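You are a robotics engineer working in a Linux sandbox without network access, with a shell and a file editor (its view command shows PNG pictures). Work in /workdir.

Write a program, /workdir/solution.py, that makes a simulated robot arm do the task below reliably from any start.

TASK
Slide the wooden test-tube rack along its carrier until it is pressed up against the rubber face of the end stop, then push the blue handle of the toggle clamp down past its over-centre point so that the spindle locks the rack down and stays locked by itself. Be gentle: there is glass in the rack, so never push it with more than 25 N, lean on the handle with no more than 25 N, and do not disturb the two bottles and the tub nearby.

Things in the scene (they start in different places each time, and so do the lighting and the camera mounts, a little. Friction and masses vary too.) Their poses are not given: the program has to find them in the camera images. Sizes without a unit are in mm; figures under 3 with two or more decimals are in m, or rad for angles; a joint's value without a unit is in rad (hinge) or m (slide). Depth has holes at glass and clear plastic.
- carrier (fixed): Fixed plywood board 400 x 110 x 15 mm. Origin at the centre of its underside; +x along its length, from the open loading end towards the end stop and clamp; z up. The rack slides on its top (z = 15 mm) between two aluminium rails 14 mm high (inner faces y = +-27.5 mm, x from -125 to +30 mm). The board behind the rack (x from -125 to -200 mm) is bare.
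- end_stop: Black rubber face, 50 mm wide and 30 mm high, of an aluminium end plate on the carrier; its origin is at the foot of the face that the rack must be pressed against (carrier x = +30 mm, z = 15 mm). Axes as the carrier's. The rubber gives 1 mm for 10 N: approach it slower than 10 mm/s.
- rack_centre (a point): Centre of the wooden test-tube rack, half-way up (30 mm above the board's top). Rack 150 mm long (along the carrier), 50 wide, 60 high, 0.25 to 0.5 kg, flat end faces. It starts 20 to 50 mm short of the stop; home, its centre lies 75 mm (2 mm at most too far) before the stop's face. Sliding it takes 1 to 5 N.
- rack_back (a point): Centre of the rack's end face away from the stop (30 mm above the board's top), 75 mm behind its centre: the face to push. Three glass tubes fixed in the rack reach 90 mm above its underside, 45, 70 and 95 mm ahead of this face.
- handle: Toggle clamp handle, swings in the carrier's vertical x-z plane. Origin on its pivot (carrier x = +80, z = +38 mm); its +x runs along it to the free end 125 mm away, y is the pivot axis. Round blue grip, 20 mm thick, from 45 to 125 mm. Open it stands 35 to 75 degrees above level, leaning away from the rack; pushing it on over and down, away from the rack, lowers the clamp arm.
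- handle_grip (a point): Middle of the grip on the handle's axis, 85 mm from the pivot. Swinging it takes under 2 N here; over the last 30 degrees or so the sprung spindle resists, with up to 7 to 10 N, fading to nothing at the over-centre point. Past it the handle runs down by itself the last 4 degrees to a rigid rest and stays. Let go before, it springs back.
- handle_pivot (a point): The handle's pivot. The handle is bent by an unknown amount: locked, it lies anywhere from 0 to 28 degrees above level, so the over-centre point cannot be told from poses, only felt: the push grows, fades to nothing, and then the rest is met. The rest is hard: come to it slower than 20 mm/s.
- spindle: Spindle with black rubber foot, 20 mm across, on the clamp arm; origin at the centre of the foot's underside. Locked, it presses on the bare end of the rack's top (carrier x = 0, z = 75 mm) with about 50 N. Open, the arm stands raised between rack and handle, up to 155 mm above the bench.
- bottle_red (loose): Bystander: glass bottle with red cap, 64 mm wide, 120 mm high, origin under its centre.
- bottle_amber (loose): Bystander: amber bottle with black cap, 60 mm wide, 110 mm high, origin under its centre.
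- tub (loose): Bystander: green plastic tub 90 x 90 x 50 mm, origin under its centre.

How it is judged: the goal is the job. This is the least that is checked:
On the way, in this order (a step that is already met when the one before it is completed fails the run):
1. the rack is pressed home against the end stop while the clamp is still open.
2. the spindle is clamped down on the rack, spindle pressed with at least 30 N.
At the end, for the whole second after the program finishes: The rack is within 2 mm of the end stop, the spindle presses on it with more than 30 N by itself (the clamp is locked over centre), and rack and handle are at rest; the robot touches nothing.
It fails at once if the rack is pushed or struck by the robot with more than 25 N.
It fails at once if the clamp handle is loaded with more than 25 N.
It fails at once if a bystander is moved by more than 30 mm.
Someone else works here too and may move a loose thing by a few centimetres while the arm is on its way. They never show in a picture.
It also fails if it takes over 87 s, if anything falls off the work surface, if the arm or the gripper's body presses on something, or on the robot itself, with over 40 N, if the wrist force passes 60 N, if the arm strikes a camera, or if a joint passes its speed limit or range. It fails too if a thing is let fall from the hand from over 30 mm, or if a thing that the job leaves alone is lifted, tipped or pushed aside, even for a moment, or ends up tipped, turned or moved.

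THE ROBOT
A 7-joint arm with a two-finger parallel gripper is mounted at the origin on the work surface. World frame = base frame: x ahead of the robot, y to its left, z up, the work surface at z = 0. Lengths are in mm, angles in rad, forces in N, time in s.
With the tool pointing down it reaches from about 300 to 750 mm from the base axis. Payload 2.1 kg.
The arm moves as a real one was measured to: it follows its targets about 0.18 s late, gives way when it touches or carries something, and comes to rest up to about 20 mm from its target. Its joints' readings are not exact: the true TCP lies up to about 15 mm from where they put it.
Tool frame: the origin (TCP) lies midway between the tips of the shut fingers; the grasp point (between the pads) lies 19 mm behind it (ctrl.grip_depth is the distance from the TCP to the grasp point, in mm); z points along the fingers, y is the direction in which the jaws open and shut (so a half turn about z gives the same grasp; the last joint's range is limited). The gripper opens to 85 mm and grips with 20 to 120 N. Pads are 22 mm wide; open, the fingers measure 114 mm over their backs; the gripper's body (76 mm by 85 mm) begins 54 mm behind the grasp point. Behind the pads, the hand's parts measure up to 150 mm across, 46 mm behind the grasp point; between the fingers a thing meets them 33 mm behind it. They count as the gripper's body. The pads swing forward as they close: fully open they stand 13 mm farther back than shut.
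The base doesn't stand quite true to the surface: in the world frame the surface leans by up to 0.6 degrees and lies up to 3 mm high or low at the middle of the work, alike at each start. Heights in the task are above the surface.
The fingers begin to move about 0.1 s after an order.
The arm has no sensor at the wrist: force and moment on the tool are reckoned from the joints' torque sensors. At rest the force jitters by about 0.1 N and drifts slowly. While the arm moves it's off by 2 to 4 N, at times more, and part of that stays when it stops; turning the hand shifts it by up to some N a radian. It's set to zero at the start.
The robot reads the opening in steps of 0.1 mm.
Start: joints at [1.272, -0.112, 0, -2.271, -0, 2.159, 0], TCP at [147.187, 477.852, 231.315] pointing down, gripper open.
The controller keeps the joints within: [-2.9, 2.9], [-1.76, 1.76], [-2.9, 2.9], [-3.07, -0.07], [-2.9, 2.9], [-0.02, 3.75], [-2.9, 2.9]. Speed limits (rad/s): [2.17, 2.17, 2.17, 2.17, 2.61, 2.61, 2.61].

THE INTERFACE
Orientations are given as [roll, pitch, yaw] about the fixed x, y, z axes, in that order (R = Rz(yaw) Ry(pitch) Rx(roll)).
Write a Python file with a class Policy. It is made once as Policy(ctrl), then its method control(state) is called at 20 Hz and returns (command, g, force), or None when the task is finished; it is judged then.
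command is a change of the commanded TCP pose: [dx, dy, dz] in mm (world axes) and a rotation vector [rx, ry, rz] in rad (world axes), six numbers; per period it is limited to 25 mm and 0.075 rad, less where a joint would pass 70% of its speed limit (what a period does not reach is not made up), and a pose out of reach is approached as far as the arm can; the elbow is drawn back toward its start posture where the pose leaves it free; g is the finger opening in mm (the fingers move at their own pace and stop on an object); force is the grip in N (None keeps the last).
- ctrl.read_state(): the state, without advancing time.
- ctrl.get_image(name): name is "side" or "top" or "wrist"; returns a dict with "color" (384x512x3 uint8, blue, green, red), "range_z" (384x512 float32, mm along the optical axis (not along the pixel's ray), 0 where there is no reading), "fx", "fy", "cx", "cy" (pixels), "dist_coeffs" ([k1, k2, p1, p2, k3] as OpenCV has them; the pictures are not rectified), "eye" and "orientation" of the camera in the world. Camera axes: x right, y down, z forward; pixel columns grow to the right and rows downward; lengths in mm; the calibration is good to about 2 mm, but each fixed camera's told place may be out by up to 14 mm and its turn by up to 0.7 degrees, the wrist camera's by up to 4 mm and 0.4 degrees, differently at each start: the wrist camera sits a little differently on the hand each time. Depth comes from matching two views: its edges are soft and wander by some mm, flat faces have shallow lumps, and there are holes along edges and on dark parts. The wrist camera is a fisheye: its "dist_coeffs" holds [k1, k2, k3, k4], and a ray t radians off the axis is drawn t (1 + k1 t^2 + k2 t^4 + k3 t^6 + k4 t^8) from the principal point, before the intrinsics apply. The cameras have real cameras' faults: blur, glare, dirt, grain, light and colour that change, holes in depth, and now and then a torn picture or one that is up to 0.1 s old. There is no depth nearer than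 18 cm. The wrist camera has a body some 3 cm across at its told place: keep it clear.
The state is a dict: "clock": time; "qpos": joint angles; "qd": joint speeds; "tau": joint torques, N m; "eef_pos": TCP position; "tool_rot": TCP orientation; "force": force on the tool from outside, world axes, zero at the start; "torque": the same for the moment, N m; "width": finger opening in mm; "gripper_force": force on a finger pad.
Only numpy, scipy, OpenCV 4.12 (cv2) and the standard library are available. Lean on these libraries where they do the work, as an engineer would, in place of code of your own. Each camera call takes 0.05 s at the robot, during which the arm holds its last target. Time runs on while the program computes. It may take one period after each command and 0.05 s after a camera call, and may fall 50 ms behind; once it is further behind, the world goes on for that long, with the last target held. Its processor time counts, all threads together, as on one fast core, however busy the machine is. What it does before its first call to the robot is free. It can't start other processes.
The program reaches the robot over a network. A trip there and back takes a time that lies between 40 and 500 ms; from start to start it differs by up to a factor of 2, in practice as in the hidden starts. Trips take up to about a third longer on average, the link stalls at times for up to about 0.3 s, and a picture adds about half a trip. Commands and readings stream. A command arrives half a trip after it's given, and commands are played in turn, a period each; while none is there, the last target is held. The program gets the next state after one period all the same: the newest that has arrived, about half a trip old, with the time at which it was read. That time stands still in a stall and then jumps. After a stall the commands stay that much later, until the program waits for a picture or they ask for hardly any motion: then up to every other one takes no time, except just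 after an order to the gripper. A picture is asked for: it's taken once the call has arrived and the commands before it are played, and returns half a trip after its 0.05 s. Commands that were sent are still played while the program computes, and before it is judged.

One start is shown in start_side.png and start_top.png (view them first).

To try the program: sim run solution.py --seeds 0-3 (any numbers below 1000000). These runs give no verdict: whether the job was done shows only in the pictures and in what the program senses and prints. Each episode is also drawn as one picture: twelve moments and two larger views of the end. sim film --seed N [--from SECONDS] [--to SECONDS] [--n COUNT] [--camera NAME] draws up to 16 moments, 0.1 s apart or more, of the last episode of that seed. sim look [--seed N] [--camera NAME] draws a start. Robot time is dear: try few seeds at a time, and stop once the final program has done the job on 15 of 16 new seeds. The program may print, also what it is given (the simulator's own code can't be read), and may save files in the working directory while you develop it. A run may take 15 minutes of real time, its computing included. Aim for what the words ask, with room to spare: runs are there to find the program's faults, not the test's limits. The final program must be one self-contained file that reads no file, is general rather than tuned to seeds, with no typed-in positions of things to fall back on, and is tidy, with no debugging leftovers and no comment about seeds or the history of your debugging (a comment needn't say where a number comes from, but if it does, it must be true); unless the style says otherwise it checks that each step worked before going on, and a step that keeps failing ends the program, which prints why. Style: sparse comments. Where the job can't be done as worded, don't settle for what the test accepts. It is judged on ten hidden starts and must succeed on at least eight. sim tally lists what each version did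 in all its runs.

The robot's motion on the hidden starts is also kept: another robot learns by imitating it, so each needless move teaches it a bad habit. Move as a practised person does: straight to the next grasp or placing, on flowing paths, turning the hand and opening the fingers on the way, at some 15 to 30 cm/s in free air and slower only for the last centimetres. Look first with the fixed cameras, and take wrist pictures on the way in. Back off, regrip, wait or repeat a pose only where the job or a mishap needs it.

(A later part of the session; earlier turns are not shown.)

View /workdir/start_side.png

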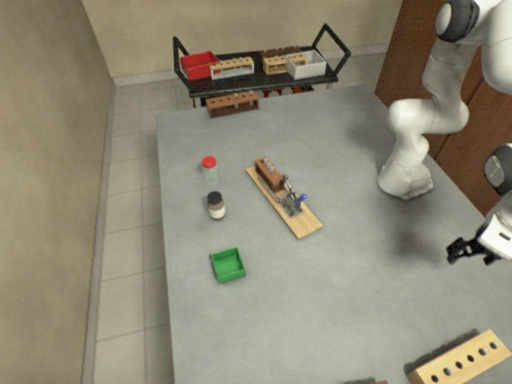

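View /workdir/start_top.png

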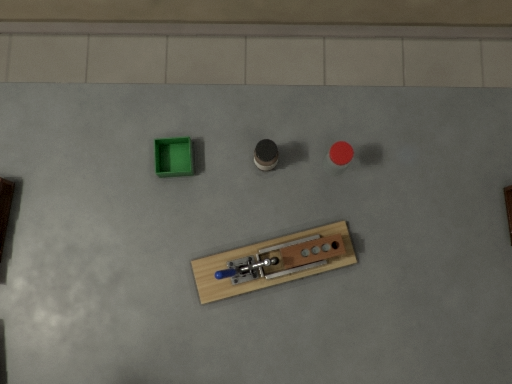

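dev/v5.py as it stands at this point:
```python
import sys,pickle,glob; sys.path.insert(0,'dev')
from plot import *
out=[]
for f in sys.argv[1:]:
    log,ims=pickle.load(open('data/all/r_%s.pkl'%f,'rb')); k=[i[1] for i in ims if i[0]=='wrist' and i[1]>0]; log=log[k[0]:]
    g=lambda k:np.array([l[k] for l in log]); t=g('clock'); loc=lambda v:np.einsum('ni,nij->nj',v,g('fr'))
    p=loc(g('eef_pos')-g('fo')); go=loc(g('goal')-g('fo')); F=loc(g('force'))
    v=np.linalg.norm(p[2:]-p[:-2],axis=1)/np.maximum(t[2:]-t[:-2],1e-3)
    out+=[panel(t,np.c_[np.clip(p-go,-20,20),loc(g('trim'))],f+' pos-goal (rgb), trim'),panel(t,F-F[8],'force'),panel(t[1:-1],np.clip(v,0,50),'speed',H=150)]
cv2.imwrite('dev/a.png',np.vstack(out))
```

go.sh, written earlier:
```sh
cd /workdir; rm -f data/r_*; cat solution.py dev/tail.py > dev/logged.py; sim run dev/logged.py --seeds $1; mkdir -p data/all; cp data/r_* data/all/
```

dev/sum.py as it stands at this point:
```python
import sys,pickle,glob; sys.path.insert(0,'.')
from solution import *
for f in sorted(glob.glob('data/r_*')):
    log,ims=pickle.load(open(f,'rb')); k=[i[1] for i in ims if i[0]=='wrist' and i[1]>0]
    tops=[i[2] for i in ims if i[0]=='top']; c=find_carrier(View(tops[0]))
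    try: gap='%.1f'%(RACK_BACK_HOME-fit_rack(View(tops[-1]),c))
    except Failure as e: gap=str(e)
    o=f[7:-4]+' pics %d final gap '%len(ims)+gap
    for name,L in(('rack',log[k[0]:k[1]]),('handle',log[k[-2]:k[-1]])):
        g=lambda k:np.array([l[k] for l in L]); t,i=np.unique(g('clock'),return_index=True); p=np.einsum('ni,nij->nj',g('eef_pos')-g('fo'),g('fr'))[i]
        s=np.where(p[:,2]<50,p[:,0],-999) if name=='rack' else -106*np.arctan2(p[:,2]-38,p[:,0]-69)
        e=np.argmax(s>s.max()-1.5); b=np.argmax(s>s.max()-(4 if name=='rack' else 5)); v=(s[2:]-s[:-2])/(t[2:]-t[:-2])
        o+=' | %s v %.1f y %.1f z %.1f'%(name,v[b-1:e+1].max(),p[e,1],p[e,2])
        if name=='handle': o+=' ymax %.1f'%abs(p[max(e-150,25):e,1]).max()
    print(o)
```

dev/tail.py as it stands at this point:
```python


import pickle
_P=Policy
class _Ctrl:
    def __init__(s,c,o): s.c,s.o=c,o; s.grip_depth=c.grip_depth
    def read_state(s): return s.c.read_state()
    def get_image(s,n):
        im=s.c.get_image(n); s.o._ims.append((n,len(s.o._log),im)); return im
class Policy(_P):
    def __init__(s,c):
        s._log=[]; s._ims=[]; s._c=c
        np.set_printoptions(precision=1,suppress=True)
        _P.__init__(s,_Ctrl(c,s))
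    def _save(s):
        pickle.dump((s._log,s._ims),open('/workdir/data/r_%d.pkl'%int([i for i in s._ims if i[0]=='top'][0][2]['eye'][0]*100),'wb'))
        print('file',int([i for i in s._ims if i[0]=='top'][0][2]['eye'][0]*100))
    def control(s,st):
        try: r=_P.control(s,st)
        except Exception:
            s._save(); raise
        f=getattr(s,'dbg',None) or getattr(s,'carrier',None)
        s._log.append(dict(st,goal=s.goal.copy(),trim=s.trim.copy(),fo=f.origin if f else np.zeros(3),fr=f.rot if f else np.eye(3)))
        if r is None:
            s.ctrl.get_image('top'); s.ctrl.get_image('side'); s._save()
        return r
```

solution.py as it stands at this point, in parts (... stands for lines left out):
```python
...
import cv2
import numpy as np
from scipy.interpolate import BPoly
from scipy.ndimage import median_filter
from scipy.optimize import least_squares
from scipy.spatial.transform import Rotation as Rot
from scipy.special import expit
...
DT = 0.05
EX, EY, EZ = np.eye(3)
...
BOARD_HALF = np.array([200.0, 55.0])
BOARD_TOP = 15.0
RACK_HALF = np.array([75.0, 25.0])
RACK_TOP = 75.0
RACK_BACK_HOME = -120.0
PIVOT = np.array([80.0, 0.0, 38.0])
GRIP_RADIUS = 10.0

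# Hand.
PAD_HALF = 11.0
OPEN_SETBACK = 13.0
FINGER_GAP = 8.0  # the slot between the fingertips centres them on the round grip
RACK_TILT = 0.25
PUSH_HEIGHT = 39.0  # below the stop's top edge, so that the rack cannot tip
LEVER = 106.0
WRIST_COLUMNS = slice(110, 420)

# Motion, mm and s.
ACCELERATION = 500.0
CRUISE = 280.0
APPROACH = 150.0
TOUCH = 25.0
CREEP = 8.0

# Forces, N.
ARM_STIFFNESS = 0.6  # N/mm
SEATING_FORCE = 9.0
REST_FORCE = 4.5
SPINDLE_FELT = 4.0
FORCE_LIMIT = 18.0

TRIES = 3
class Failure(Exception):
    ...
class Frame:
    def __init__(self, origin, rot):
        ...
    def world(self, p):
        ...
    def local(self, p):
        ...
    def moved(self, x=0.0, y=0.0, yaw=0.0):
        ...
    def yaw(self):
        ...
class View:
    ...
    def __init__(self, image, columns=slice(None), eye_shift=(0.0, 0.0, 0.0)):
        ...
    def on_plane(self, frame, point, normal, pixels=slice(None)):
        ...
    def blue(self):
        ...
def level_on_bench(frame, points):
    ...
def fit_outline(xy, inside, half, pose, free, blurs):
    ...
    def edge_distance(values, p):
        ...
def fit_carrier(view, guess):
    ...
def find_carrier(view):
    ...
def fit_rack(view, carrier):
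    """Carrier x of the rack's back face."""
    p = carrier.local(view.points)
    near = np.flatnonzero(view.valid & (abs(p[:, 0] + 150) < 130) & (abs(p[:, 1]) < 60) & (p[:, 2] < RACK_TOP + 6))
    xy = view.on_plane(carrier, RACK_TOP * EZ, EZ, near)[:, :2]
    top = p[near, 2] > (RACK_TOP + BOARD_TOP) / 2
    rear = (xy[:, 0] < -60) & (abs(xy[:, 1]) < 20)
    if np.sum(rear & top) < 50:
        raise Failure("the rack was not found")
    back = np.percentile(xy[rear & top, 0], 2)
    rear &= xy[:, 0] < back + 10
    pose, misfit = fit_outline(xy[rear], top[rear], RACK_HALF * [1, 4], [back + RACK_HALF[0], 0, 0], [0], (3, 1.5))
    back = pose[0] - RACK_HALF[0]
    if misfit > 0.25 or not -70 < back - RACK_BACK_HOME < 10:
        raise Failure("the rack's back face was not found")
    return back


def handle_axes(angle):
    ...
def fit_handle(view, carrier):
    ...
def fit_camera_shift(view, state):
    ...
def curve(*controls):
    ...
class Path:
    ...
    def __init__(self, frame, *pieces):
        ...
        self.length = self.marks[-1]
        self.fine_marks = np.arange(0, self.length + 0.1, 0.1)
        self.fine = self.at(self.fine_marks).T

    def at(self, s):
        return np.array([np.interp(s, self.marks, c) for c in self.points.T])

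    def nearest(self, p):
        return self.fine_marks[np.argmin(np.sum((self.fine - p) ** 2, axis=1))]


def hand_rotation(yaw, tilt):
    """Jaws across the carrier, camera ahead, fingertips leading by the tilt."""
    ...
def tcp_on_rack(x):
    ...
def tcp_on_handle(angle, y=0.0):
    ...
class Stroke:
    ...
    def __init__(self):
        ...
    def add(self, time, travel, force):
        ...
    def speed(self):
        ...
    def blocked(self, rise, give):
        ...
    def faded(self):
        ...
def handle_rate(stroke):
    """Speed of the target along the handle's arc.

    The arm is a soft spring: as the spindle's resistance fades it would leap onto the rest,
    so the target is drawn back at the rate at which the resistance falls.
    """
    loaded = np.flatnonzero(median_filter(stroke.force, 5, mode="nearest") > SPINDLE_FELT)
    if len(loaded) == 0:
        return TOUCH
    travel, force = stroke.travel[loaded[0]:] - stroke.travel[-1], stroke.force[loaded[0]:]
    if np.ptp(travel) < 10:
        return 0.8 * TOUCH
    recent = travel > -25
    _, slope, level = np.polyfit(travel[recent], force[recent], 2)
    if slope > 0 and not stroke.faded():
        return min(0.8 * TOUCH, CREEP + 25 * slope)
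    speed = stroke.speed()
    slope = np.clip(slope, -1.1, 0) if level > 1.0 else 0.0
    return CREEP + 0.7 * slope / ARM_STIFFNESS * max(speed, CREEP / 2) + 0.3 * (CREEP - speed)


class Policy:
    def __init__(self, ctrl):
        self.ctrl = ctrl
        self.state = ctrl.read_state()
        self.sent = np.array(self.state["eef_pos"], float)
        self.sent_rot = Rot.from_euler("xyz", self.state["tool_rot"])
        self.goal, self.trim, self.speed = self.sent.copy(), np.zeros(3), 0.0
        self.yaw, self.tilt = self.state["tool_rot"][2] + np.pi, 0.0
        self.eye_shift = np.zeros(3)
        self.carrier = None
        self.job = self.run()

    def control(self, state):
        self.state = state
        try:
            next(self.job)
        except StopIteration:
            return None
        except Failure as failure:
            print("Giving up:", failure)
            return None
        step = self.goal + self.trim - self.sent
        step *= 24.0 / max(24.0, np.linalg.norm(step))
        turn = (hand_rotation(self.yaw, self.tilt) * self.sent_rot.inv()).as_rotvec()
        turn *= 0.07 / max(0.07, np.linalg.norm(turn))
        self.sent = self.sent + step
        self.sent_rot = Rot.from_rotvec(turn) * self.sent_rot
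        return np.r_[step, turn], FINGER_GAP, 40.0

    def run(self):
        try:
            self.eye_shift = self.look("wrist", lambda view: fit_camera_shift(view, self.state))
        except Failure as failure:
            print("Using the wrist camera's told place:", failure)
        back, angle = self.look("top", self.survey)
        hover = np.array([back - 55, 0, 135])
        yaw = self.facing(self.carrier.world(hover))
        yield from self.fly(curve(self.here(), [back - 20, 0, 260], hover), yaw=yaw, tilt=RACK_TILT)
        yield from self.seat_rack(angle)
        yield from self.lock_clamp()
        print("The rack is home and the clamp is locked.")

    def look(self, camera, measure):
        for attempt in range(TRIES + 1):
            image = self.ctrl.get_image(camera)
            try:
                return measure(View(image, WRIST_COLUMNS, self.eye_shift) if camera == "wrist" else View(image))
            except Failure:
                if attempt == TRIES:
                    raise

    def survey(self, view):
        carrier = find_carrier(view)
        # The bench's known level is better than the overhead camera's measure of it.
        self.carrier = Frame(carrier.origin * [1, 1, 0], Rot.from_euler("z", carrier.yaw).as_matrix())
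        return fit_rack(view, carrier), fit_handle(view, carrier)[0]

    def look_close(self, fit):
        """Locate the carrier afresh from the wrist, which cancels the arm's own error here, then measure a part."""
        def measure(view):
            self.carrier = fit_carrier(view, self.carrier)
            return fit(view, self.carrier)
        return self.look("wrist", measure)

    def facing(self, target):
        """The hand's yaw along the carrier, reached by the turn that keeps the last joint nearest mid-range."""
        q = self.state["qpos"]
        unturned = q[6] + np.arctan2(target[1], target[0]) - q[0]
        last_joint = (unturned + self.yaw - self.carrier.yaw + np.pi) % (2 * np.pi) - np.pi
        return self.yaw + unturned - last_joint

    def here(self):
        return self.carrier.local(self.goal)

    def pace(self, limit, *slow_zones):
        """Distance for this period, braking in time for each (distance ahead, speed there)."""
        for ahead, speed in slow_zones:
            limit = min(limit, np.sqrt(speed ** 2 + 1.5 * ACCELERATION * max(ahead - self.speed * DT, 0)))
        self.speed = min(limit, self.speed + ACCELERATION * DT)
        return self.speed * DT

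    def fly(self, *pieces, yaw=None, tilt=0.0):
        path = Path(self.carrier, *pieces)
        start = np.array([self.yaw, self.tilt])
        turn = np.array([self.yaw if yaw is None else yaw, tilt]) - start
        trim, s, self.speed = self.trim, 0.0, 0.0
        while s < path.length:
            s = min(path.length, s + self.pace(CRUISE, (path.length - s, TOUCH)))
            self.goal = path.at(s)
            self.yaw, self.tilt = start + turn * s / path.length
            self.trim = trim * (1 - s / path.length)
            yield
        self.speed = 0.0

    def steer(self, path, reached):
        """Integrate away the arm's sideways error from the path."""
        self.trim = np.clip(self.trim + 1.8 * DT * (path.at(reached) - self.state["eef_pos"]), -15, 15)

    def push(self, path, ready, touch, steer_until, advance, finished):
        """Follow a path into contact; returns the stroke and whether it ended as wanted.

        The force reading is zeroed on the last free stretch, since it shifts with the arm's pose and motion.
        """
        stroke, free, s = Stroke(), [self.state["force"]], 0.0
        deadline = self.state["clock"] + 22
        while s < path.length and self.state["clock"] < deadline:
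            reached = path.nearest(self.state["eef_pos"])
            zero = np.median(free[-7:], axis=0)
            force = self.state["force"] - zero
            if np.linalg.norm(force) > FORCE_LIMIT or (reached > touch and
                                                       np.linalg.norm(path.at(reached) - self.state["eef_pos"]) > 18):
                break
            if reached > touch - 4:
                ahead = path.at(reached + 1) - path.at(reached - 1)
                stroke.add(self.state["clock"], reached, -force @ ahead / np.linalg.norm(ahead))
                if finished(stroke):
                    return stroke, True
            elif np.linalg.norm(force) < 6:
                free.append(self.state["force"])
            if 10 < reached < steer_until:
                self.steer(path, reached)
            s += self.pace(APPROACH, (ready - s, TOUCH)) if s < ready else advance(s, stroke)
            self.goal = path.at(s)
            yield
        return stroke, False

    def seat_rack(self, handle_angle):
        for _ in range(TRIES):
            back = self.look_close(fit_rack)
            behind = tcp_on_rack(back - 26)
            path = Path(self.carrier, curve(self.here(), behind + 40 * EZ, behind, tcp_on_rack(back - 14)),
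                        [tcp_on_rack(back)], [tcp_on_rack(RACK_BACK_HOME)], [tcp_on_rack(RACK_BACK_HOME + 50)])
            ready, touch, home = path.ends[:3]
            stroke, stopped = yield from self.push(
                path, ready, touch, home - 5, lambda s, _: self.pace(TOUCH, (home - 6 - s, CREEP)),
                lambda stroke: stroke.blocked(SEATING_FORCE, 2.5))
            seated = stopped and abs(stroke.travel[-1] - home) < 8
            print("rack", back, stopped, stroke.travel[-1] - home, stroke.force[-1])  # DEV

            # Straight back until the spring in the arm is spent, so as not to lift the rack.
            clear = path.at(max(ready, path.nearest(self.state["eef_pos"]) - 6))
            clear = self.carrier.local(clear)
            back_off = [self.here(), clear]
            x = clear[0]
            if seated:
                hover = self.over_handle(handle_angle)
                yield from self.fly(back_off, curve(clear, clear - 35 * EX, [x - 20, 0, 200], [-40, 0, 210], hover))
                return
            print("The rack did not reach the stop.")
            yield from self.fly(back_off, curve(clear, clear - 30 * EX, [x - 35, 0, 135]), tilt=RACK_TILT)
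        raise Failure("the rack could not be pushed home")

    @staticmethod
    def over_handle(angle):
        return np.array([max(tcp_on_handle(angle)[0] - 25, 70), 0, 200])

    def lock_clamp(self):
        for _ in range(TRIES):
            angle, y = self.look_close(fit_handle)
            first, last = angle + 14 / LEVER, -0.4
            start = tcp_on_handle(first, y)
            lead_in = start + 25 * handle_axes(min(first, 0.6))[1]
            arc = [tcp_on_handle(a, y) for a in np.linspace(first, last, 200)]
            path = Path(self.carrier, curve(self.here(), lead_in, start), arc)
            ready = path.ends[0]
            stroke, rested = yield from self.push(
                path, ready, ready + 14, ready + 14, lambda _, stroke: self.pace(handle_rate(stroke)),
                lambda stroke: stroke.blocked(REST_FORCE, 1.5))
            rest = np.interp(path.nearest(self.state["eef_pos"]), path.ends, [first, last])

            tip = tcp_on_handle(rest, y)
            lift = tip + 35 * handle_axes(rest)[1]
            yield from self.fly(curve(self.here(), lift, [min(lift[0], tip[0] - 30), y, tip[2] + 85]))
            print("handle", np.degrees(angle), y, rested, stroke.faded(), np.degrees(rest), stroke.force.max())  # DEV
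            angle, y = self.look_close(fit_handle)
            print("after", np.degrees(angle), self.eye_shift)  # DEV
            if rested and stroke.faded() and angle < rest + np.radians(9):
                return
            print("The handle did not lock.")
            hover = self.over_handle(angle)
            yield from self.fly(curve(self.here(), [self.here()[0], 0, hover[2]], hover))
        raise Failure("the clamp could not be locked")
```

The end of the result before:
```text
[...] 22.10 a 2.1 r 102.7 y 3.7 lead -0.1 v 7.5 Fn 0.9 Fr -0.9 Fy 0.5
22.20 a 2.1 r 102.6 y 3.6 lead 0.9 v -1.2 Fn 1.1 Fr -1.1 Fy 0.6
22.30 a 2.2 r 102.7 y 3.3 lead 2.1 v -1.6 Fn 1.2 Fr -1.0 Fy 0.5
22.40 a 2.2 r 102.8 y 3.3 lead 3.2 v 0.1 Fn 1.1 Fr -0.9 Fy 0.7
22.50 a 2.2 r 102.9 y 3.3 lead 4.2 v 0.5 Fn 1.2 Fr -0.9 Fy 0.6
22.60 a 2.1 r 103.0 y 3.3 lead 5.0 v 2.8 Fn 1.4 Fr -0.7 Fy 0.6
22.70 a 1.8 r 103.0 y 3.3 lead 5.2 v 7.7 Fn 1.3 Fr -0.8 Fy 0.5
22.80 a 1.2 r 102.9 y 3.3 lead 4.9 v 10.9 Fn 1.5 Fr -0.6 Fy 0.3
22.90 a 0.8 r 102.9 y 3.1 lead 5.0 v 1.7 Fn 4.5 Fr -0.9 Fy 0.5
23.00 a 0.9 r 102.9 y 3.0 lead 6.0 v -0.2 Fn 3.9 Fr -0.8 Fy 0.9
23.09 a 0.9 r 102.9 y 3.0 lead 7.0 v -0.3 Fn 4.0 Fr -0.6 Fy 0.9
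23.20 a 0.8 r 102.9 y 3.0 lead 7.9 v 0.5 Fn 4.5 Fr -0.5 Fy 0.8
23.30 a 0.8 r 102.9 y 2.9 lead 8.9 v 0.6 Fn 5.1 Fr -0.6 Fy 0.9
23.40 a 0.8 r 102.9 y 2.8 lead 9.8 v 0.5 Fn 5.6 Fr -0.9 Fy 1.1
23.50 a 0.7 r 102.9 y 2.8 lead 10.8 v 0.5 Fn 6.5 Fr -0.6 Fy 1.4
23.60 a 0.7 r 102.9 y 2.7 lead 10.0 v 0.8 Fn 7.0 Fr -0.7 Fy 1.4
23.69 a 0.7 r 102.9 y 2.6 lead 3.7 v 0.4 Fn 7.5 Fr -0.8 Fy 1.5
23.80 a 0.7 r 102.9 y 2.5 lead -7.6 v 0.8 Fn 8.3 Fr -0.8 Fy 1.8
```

```bash
cd /workdir; python3 - <<'E'
s=open('solution.py').read()
s=s.replace("def push(self, path, ready, touch, steer_until, advance, finished):","def push(self, path, ready, touch, steered, advance, finished):")
s=s.replace("if 10 < reached < steer_until:","if steered[0] < reached < steered[1]:")
s=s.replace("path, ready, touch, home - 5, lambda s, _: self.pace(TOUCH, (home - 6 - s, CREEP)),","path, ready, touch, (ready - 15, home - 5), lambda s, _: self.pace(TOUCH, (home - 6 - s, CREEP)),")
s=s.replace("path, ready, ready + 14, ready + 14, lambda","path, ready, ready + 14, (10, ready + 14), lambda")
s=s.replace("""    def lock_clamp(self):
""","""    def lock_clamp(self):
        over_centre = False
""")
s=s.replace("""            if rested and stroke.faded() and angle""","""            over_centre = over_centre or stroke.faded()
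            if rested and over_centre and angle""")
open('solution.py','w').write(s)
s=open('dev/sum.py').read()
s=s.replace("if name=='handle': o+=","if name=='handle': o+=' vlast %.1f'%v[np.argmax(s>s.max()-2)-1:e+2].max()+")
open('dev/sum.py','w').write(s)
E
bash dev/go.sh 10-15 | grep -v drawn; python3 dev/sum.py
```

```text
seed 10: ran (26.82 s, 0.07 s of it while the program computed)
  peaks (forces smoothed over 0.04 s; joint_speed as a share of its limit): {'wrist_N': 12.03, 'joint_speed': 0.3}
  printed:
    rack -155.53745196214385 True 3.1933616846552013 10.664035705976055
    handle 57.98521670269311 0.16438455751530956 True True 18.171097339509164 11.92228534427899
    after 18.807596548829288 [ 3.3 -3.6 -1. ]
    The rack is home and the clamp is locked.
    file 46951
seed 11: ran (26.5 s)
  peaks (forces smoothed over 0.04 s; joint_speed as a share of its limit): {'wrist_N': 12.33, 'joint_speed': 0.34}
  printed:
    rack -167.1142722973902 True 5.051446518574835 11.88165497242123
    handle 56.39705454168234 0.3713956562008609 True True 13.260618953101297 8.380051476670856
    after 14.433402630943101 [-0.9 -3.9 -1.1]
    The rack is home and the clamp is locked.
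    file 43469
seed 12: ran (25.19 s, 0.06 s of it while the program computed)
  peaks (forces smoothed over 0.04 s; joint_speed as a share of its limit): {'wrist_N': 13.25, 'joint_speed': 0.33}
  printed:
    rack -159.91043632504284 True 2.4998818150287434 11.672160499182807
    handle 41.59444197834973 0.30966620989862736 True True 0.8289249459157597 9.401334576845374
    after 3.2510112505304436 [-0.4 -1.9 -0.6]
    The rack is home and the clamp is locked.
    file 44753
seed 13: ran (25.94 s)
  peaks (forces smoothed over 0.04 s; joint_speed as a share of its limit): {'wrist_N': 11.49, 'joint_speed': 0.29}
  printed:
    rack -167.8927017533951 True 1.9536607769241812 10.240527074376423
    handle 40.99567286948555 -0.12894378151609587 True True -1.5073925259558099 11.506235716440164
    after 1.6565669019467777 [-2.  -3.1 -0.9]
    The rack is home and the clamp is locked.
    file 46626
seed 14: ran (26.42 s, 0.06 s of it while the program computed)
  peaks (forces smoothed over 0.04 s; joint_speed as a share of its limit): {'wrist_N': 11.5, 'joint_speed': 0.31}
  printed:
    rack -150.5426049314607 True 3.221561528691268 9.827481051602732
    handle 51.70354271593934 -0.03287704829233462 True True 10.882146707652065 10.220961158761689
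    after 12.703005596819196 [-0.5 -3.6 -1.1]
    The rack is home and the clamp is locked.
    file 46211
seed 15: ran (26.26 s)
  peaks (forces smoothed over 0.04 s; joint_speed as a share of its limit): {'wrist_N': 17.19, 'joint_speed': 0.31}
  printed:
    rack -153.95232706725452 True 2.8371992879507673 11.726493333263953
    handle 53.62756788065493 0.15476712513486035 True True 12.141180828444897 10.736316972450197
    after 14.736440719999845 [ 3.4 -2.7 -0.8]
    The rack is home and the clamp is locked.
    file 44391
6 run
43469 pics 7 final gap 2.4 | rack v 8.6 y -1.1 z 32.4 | handle v 17.8 y -2.6 z 70.9 vlast 6.5 ymax 4.7
44391 pics 7 final gap 4.0 | rack v 8.9 y -3.9 z 35.4 | handle v 11.4 y -3.0 z 68.8 vlast 11.0 ymax 5.0
44753 pics 7 final gap 1.0 | rack v 9.4 y -3.7 z 34.1 | handle v 13.8 y -3.0 z 49.5 vlast 6.5 ymax 5.6
46211 pics 7 final gap 0.9 | rack v 8.2 y -0.2 z 37.4 | handle v 13.6 y -0.4 z 67.3 vlast 11.1 ymax 1.7
46626 pics 7 final gap -0.3 | rack v 8.9 y 0.4 z 36.9 | handle v 8.7 y -2.7 z 45.3 vlast 8.0 ymax 4.5
46951 pics 7 final gap -1.2 | rack v 8.3 y -6.4 z 36.4 | handle v 8.0 y -2.0 z 79.1 vlast 6.4 ymax 5.4
```

```bash
cd /workdir; python3 dev/v5.py 44391 43469; cat > dev/gap.py <<'E'
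import sys,pickle,glob; sys.path.insert(0,'.')
from solution import *
def ortho(im,c,z,xs,ys):
    X,Y=np.meshgrid(xs,ys); P=c.world(np.dstack([X,Y,np.full(X.shape,z)]).reshape(-1,3))
    q=(P-im['eye'])@Rot.from_euler('xyz',im['orientation']).as_matrix(); K=np.array([[im['fx'],0,im['cx']],[0,im['fy'],im['cy']],[0,0,1]])
    uv=cv2.projectPoints(q,np.zeros(3),np.zeros(3),K,np.array(im['dist_coeffs']))[0].reshape(*X.shape,2).astype(np.float32)
    return cv2.remap(im['color'],uv[...,0],uv[...,1],cv2.INTER_CUBIC)
rows=[]
for f in sorted(glob.glob('data/r_*')):
    log,ims=pickle.load(open(f,'rb')); tops=[i[2] for i in ims if i[0]=='top']; c=find_carrier(View(tops[0])); xs=np.arange(-210,90,.4); ys=np.arange(-40,40,.4); r=[]; hole=[]
    for im,b in((tops[0],fit_rack(View(tops[0]),c)),(tops[-1],-120)):
        o=ortho(im,c,75,xs,ys); g=o[...,2].astype(float); m=(abs(xs-b-20)<14)[None]&(abs(ys)<14)[:,None]; w=np.clip(.5*(np.percentile(g[m],80)+np.percentile(g[m],5))-g,0,None)*m>0
        hole.append((w*xs).sum()/w.sum()); o=np.clip(o*(220/np.percentile(o,98)),0,255).astype(np.uint8); o[::3,np.searchsorted(xs,b)]=(0,255,0); r.append(o)
    w=[i[2] for i in ims if i[0]=='wrist'][1]; v=View(w,WRIST_COLUMNS); bw=fit_rack(v,fit_carrier(v,Frame(c.origin*[1,1,0],c.rot)))
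    print(f,'start gap (wrist) %.1f  moved (top, hole) %.1f  left %.1f   hole-based gap %.1f'%(-120-bw,hole[1]-hole[0],-120-bw-hole[1]+hole[0],-100-hole[1])); rows.append(np.hstack(r))
cv2.imwrite('dev/b.png',np.vstack(rows[:8]))
E
python3 dev/gap.py
```

View /workdir/dev/a.png

View /workdir/dev/b.png

```text
data/r_43469.pkl start gap (wrist) 47.2  moved (top, hole) 45.0  left 2.2   hole-based gap 2.2
data/r_44391.pkl start gap (wrist) 34.0  moved (top, hole) 32.9  left 1.0   hole-based gap 1.0
data/r_44753.pkl start gap (wrist) 39.9  moved (top, hole) 39.0  left 0.9   hole-based gap 1.4
data/r_46211.pkl start gap (wrist) 30.4  moved (top, hole) 30.8  left -0.4   hole-based gap -0.6
data/r_46626.pkl start gap (wrist) 47.9  moved (top, hole) 47.2  left 0.8   hole-based gap -1.0
data/r_46951.pkl start gap (wrist) 35.5  moved (top, hole) 34.4  left 1.1   hole-based gap -0.7
```

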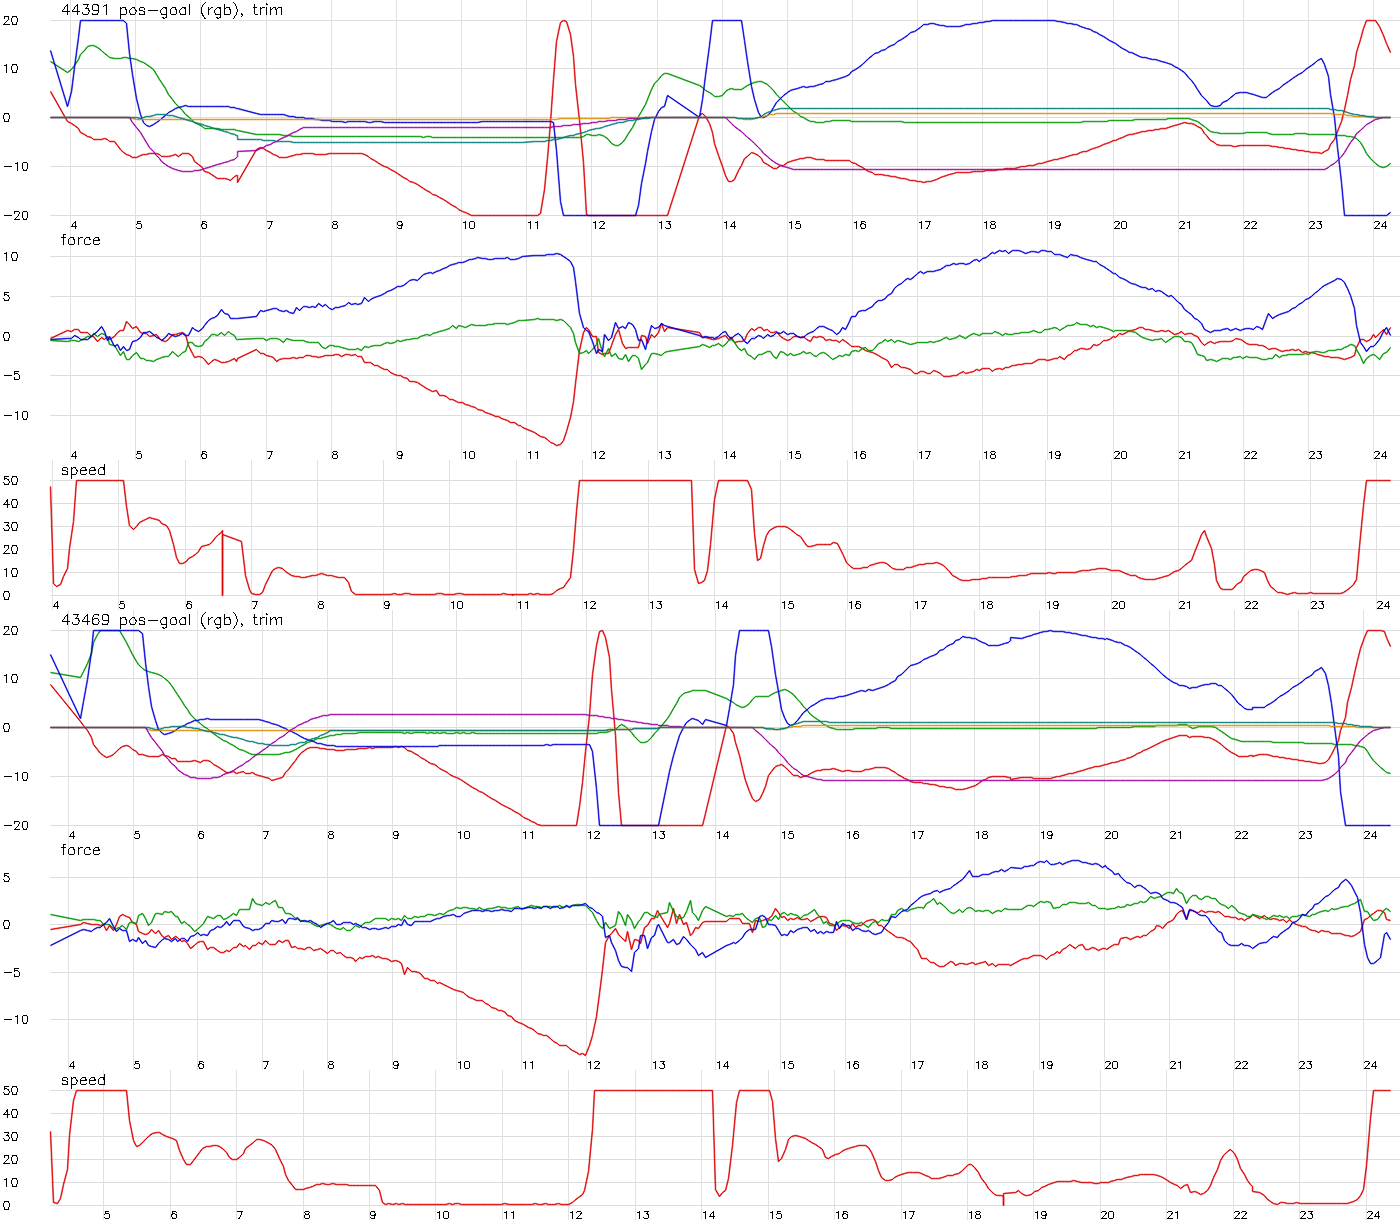

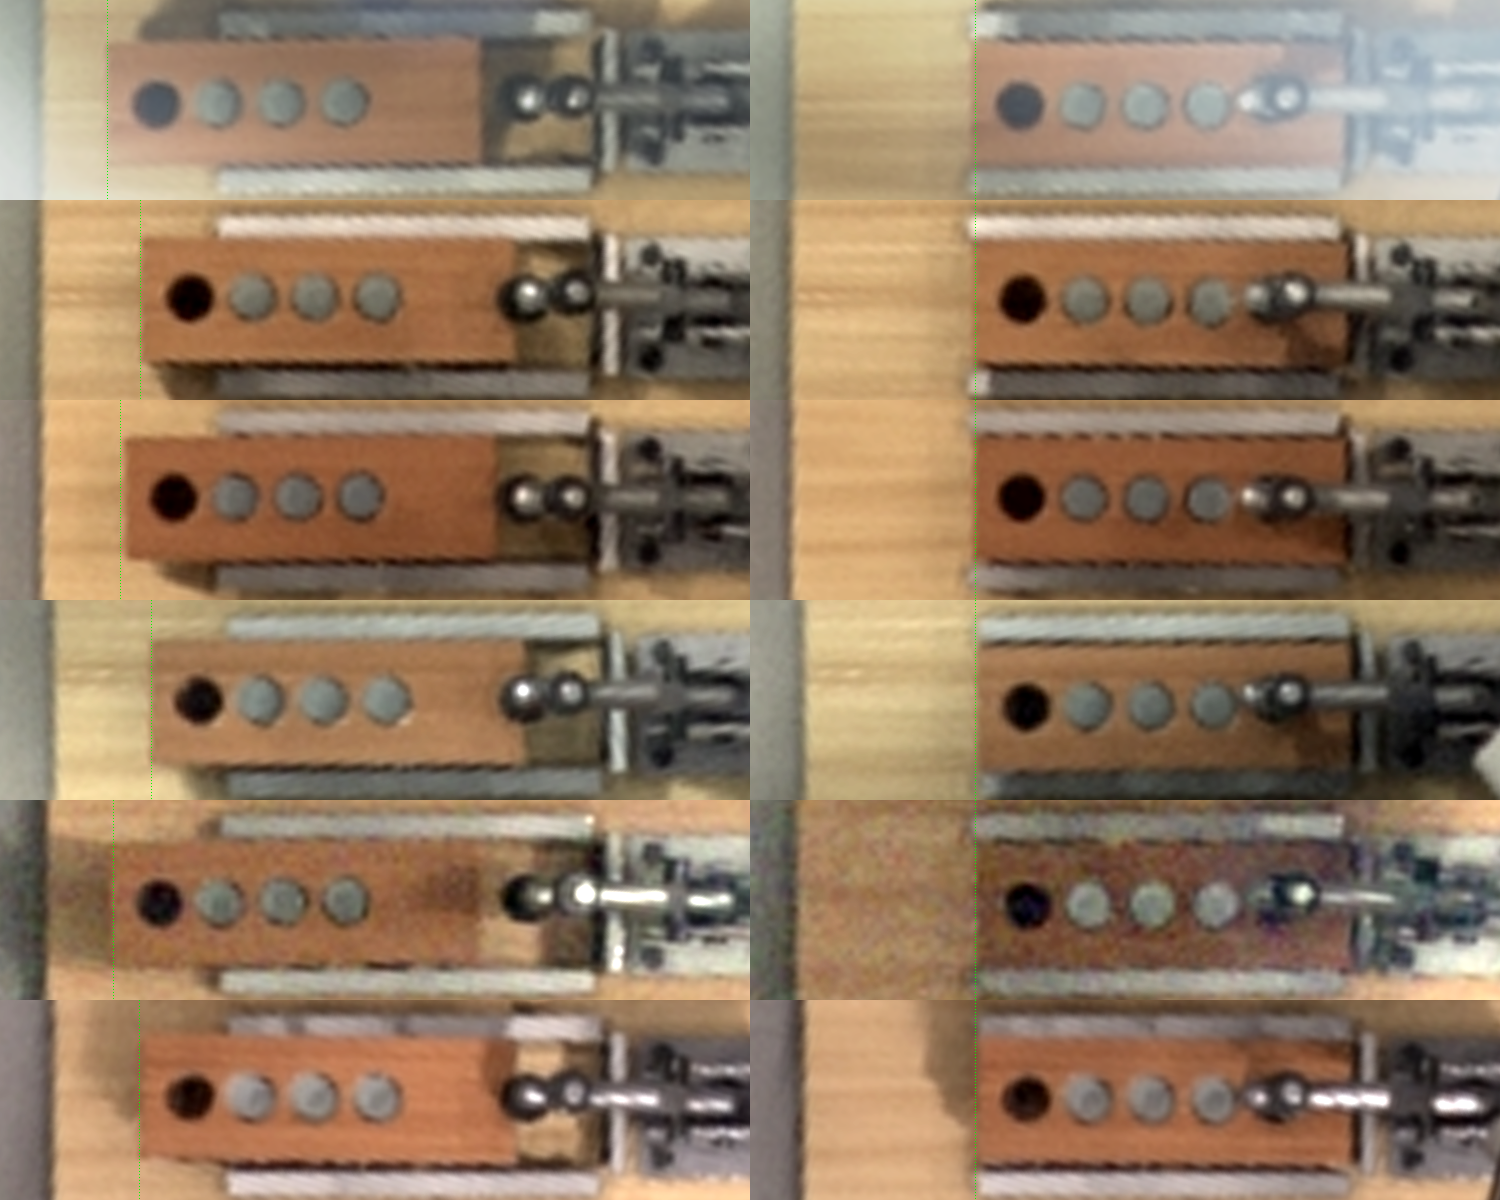

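```bash
cd /workdir; python3 - <<'E'
s=open('solution.py').read()
s=s.replace("RACK_TILT = 0.25\n","RACK_TILT = 0.4  # keeps the finger links off the rack's top edge\n").replace("PUSH_HEIGHT = 39.0","PUSH_HEIGHT = 41.0")
s=s.replace("""    top = p[near, 2] >""","""    xy[:, 0] = np.maximum(xy[:, 0], p[near, 0])  # seen from behind, the face itself is in view
    top = p[near, 2] >""")
open('solution.py','w').write(s)
s=open('dev/tail.py').read()
s=s.replace("        im=s.c.get_image(n);","        if MID and n=='wrist' and len(s.o._ims)==3: s.get_image('top')\n        im=s.c.get_image(n);").replace("import pickle","import pickle\nMID=True")
open('dev/tail.py','w').write(s)
s=open('dev/gap.py').read()
s=s.replace("(tops[-1],-120)):","(tops[-1],-120),(tops[-2],-120)):").replace("rows.append(np.hstack(r))","print('   shift while clamping %.2f'%(hole[1]-hole[2])); rows.append(np.hstack(r[1:]))")
open('dev/gap.py','w').write(s)
s=open('dev/sum.py').read()
s=s.replace("        if name=='handle': o+=","        F=g('force')[i]; F=F-np.median(F[22:30],0); o+=' F %.1f Fz %.1f'%(np.linalg.norm(F,axis=1).max(),F[:,2].max())\n        if name=='handle': o+=")
open('dev/sum.py','w').write(s)
E
bash dev/go.sh 15-18 | grep -v drawn; python3 dev/sum.py; python3 dev/gap.py
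```

View /workdir/dev/b.png

```text
seed 15: ran (26.26 s)
  peaks (forces smoothed over 0.04 s; joint_speed as a share of its limit): {'wrist_N': 15.39, 'joint_speed': 0.37}
  printed:
    rack -153.34014996040162 True 3.8629431653782547 11.553310881206157
    handle 53.662899536858006 -0.08804872363035088 True True 12.22011554079134 10.773121526761086
    after 14.763008055903578 [ 3.4 -2.7 -0.8]
    The rack is home and the clamp is locked.
    file 44391
seed 16: ran (26.69 s)
  peaks (forces smoothed over 0.04 s; joint_speed as a share of its limit): {'wrist_N': 12.14, 'joint_speed': 0.33}
  printed:
    rack -151.59881577246335 True 4.75846890707507 10.424289586327635
    handle 56.3441382406695 0.007919893132851463 True True 9.726793376771456 10.65763238347771
    after 12.460821811807724 [ 0.1 -4.4 -1.3]
    The rack is home and the clamp is locked.
    file 43716
seed 17: ran (26.62 s)
  peaks (forces smoothed over 0.04 s; joint_speed as a share of its limit): {'wrist_N': 10.86, 'joint_speed': 0.32}
  printed:
    rack -163.7588706380471 True 3.6033073037744145 9.914660390301874
    handle 56.55145080932623 0.0040828349411157205 True True 12.044345794076404 9.787663591637914
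    after 15.116059150967734 [-0.2 -1.1 -0.3]
    The rack is home and the clamp is locked.
    file 46558
seed 18: ran (25.16 s)
  peaks (forces smoothed over 0.04 s; joint_speed as a share of its limit): {'wrist_N': 15.04, 'joint_speed': 0.36}
  printed:
    rack -140.86635959803164 True 3.6161293128895693 9.338231567160152
    handle 47.76038074386064 0.19221105803379235 True True 3.7445501509703565 11.007226030536371
    after 6.686648150455459 [-1.1 -5.2 -1.5]
    The rack is home and the clamp is locked.
    file 45501
4 run
43716 pics 8 final gap 0.9 | rack v 8.1 y 0.8 z 37.8 F 11.7 Fz 0.7 | handle v 12.0 y -1.4 z 64.6 F 11.9 Fz 10.8 vlast 12.0 ymax 5.1
44391 pics 8 final gap 4.0 | rack v 8.3 y -3.2 z 33.9 F 16.1 Fz 8.1 | handle v 11.1 y -3.4 z 69.3 F 11.6 Fz 10.7 vlast 11.1 ymax 3.7
45501 pics 8 final gap -1.0 | rack v 9.7 y -5.1 z 36.3 F 15.4 Fz 10.0 | handle v 8.5 y -4.1 z 54.8 F 12.5 Fz 11.9 vlast 8.5 ymax 5.7
46558 pics 8 final gap -0.8 | rack v 8.4 y 1.3 z 38.3 F 11.4 Fz 2.9 | handle v 19.1 y 0.7 z 68.5 F 11.9 Fz 11.1 vlast 5.5 ymax 4.3
data/r_43716.pkl start gap (wrist) 31.7  moved (top, hole) 31.1  left 0.6   hole-based gap -0.3
   shift while clamping 0.09
data/r_44391.pkl start gap (wrist) 33.4  moved (top, hole) 32.7  left 0.7   hole-based gap 1.2
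   shift while clamping 0.36
data/r_45501.pkl start gap (wrist) 21.0  moved (top, hole) 20.8  left 0.2   hole-based gap -1.7
   shift while clamping 0.60
data/r_46558.pkl start gap (wrist) 43.8  moved (top, hole) 43.6  left 0.1   hole-based gap -0.2
   shift while clamping -0.02
```

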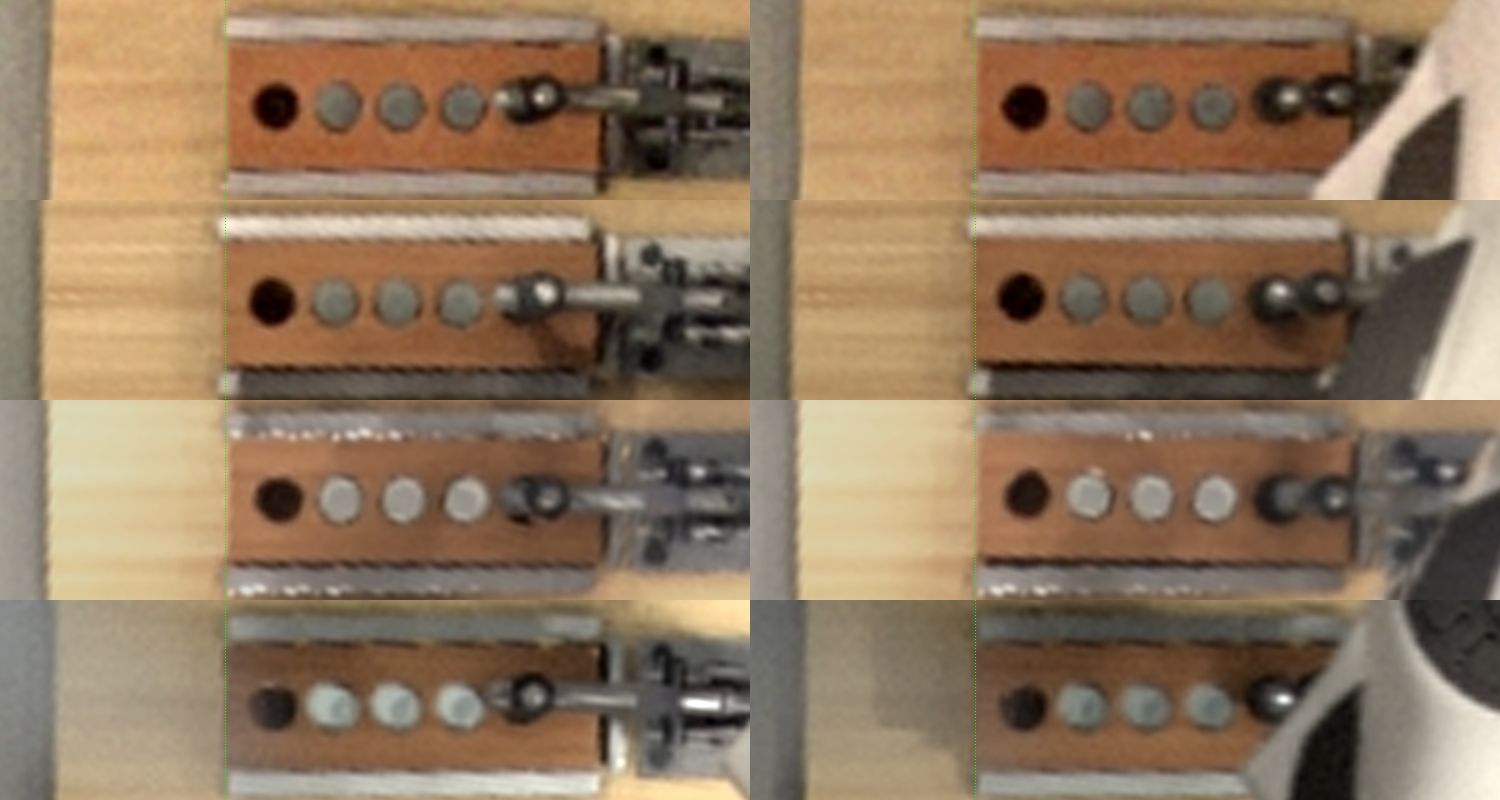

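```bash
cd /workdir; python3 dev/v5.py 45501 43716
```

View /workdir/dev/a.png

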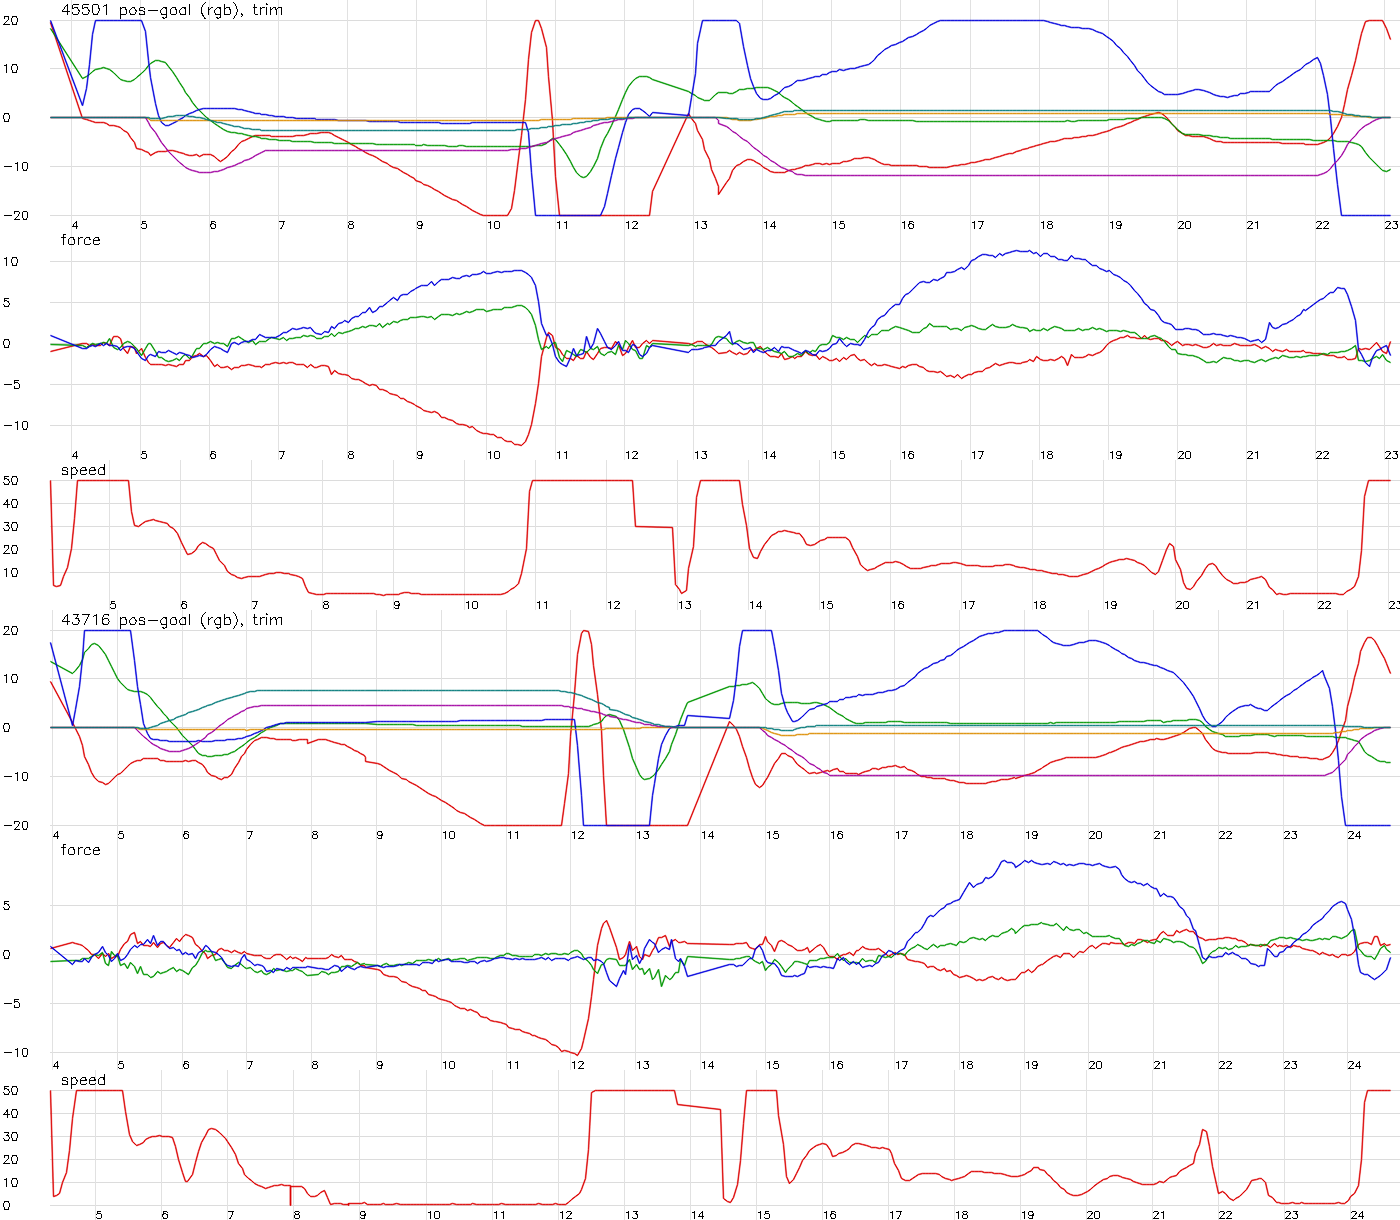

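```bash
cd /workdir; python3 - <<'E'
s=open('solution.py').read()
s=''.join(l for l in s.splitlines(True) if '# DEV' not in l)
s=s.replace("RACK_TILT = 0.4  # keeps the finger links off the rack's top edge","RACK_TILT = 0.35  # the fingertips lead, so that only they touch the rack")
s=s.replace("CREEP = 8.0\n","CREEP = 8.0\nSEATING_SPEED = 7.0\n")
a=s.index("    def steer(self"); b=s.index("    @staticmethod")
s=s[:a]+'''    def push(self, path, ready, touch, advance, finished, correct):
        """Follow a path into contact; returns the stroke and whether it ended as wanted.

        The force reading is zeroed on the last free stretch, since it shifts with the arm's pose and motion.
        """
        stroke, free, s = Stroke(), [self.state["force"]], 0.0
        deadline = self.state["clock"] + 22
        while s < path.length and self.state["clock"] < deadline:
            reached = path.nearest(self.state["eef_pos"])
            error = path.at(reached) - self.state["eef_pos"]
            force = self.state["force"] - np.median(free[-7:], axis=0)
            if np.linalg.norm(force) > FORCE_LIMIT or (reached > touch and np.linalg.norm(error) > 18):
                break
            if reached > touch - 4:
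                stroke.add(self.state["clock"], reached, -force @ path.direction(reached))
                if finished(stroke):
                    return stroke, True
            elif np.linalg.norm(force) < 6:
                free.append(self.state["force"])
            self.trim = np.clip(self.trim + DT * correct(reached, error, force), -15, 15)
            s += self.pace(APPROACH, (ready - s, TOUCH)) if s < ready else advance(s, stroke)
            self.goal = path.at(s)
            yield
        return stroke, False

    def push_rack(self, back):
        """Returns whether the rack was pressed home, and a point just behind it."""
        back = min(back, RACK_BACK_HOME)
        behind = tcp_on_rack(back - 26)
        path = Path(self.carrier, curve(self.here(), behind + 40 * EZ, behind, tcp_on_rack(back - 14)),
                    [tcp_on_rack(back)], [tcp_on_rack(RACK_BACK_HOME)], [tcp_on_rack(RACK_BACK_HOME + 50)])
        ready, touch, home = path.ends[:3]

        def correct(reached, error, force):
            if reached < home - 5:
                return STEERING_GAIN * error * (reached > ready - 15)
            across = force @ self.carrier.rot * [0, 1, 1]
            return self.carrier.rot @ (YIELDING_GAIN * (across - np.clip(across, -2, 2)))

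        stroke, stopped = yield from self.push(
            path, ready, touch, lambda s, _: self.pace(TOUCH, (home - 6 - s, SEATING_SPEED)),
            lambda stroke: stroke.blocked(SEATING_FORCE, 2.5), correct)
        reached = path.nearest(self.state["eef_pos"])
        seated = stopped and (-5 < reached - home < 11 or touch > home - 3)
        if seated:
            print(f"The rack is home, pressed with {stroke.force[-1]:.0f} N.")
        return seated, self.carrier.local(path.at(max(0, reached - 8)))

    def seat_rack(self, handle_angle):
        for _ in range(TRIES):
            seated, clear = yield from self.push_rack(self.look_close(fit_rack))
            # Straight back until the spring in the arm is spent, so as not to lift the rack.
            back_off = [self.here(), clear]
            if seated:
                rise = [clear - 35 * EX, [clear[0] - 20, 0, 200], [-40, 0, 210], self.over_handle(handle_angle)]
                yield from self.fly(back_off, curve(clear, *rise))
                return
            print("The rack did not reach the stop.")
            yield from self.fly(back_off, curve(clear, clear - 30 * EX, [clear[0] - 35, 0, 135]), tilt=RACK_TILT)
        raise Failure("the rack could not be pushed home")

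    @staticmethod
    def over_handle(angle):
        return np.array([max(tcp_on_handle(angle)[0] - 25, 70), 0, 200])

    def push_handle(self, angle, y):
        """Returns the stroke, whether it met a hard rest, and the angle at which it ended."""
        first, last = angle + 14 / LEVER, -0.4
        start = tcp_on_handle(first, y)
        lead_in = start + 25 * handle_axes(min(first, 0.6))[1]
        arc = [tcp_on_handle(a, y) for a in np.linspace(first, last, 200)]
        path = Path(self.carrier, curve(self.here(), lead_in, start), arc)
        ready, touch = path.ends[0], path.ends[0] + 14
        stroke, rested = yield from self.push(
            path, ready, touch, lambda _, stroke: self.pace(handle_rate(stroke)),
            lambda stroke: stroke.blocked(REST_FORCE, 1.5),
            lambda reached, error, _: STEERING_GAIN * error * (10 < reached < touch))
        return stroke, rested, np.interp(path.nearest(self.state["eef_pos"]), path.ends, [first, last])

    def lock_clamp(self):
        over_centre = False
        for _ in range(TRIES):
            angle, y = self.look_close(fit_handle)
            stroke, rested, rest = yield from self.push_handle(angle, y)
            over_centre = over_centre or stroke.faded()
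            tip = tcp_on_handle(rest, y)
            lift = tip + 35 * handle_axes(rest)[1]
            yield from self.fly(curve(self.here(), lift, [min(lift[0], max(tip[0] - 30, 70)), y, tip[2] + 85]))
            released, _ = self.look_close(fit_handle)
            if rested and over_centre and released < rest + np.radians(9):
                print(f"The clamp is locked: the handle went from {np.degrees(angle):.0f} degrees and stays at "
                      f"{np.degrees(released):.0f}, pushed with up to {stroke.force.max():.0f} N.")
                return
            print("The handle did not lock.")
            hover = self.over_handle(released)
            yield from self.fly(curve(self.here(), [self.here()[0], 0, hover[2]], hover))
        raise Failure("the clamp could not be locked")
'''
s=s.replace('''        print("The rack is home and the clamp is locked.")\n''','')
s=s.replace('''    def nearest(self, p):''','''    def direction(self, s):
        step = self.at(s + 1) - self.at(s - 1)
        return step / np.linalg.norm(step)

    def nearest(self, p):''')
s=s.replace("TRIES = 3\n","STEERING_GAIN = 1.8  # 1/s, against the arm's sag off the path\nYIELDING_GAIN = 2.5  # mm/s per N across the push\nTRIES = 3\n")
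open('solution.py','w').write(s)
E
sed -i 's/MID=True/MID=False/' dev/tail.py
cat solution.py > dev/fault.py; cat >> dev/fault.py <<'E'
_Q=Policy
class Policy(_Q):
    n=0
    def push(s,path,ready,touch,advance,finished,correct):
        s.n+=1
        if s.n==1: finished=lambda st: st.travel[-1]>touch+12
        if s.n==3: finished=lambda st: st.force[-1]>8
        return (yield from _Q.push(s,path,ready,touch,advance,finished,correct))
E
sim run dev/fault.py --seeds 19; bash dev/go.sh 18-18 | grep -v drawn; python3 dev/sum.py
```

```text
seed 19: ran (33.99 s)
  peaks (forces smoothed over 0.04 s; joint_speed as a share of its limit): {'wrist_N': 13.71, 'joint_speed': 0.34}
  printed:
    The rack did not reach the stop.
    The rack is home, pressed with 11 N.
    The handle did not lock.
    The clamp is locked: the handle went from 41 degrees and stays at 7, pushed with up to 11 N.
seed 19 drawn, picture: /workdir/pics/film_25_19.png
1 run
seed 18: ran (25.93 s, 0.05 s of it while the program computed)
  peaks (forces smoothed over 0.04 s; joint_speed as a share of its limit): {'wrist_N': 11.77, 'joint_speed': 0.34}
  printed:
    The rack is home, pressed with 10 N.
    The clamp is locked: the handle went from 48 degrees and stays at 7, pushed with up to 12 N.
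    file 45501
1 run
45501 pics 7 final gap -2.1 | rack v 8.5 y -4.4 z 37.1 F 10.5 Fz 5.7 | handle v 9.5 y -3.1 z 54.5 F 13.5 Fz 13.0 vlast 9.5 ymax 5.6
```

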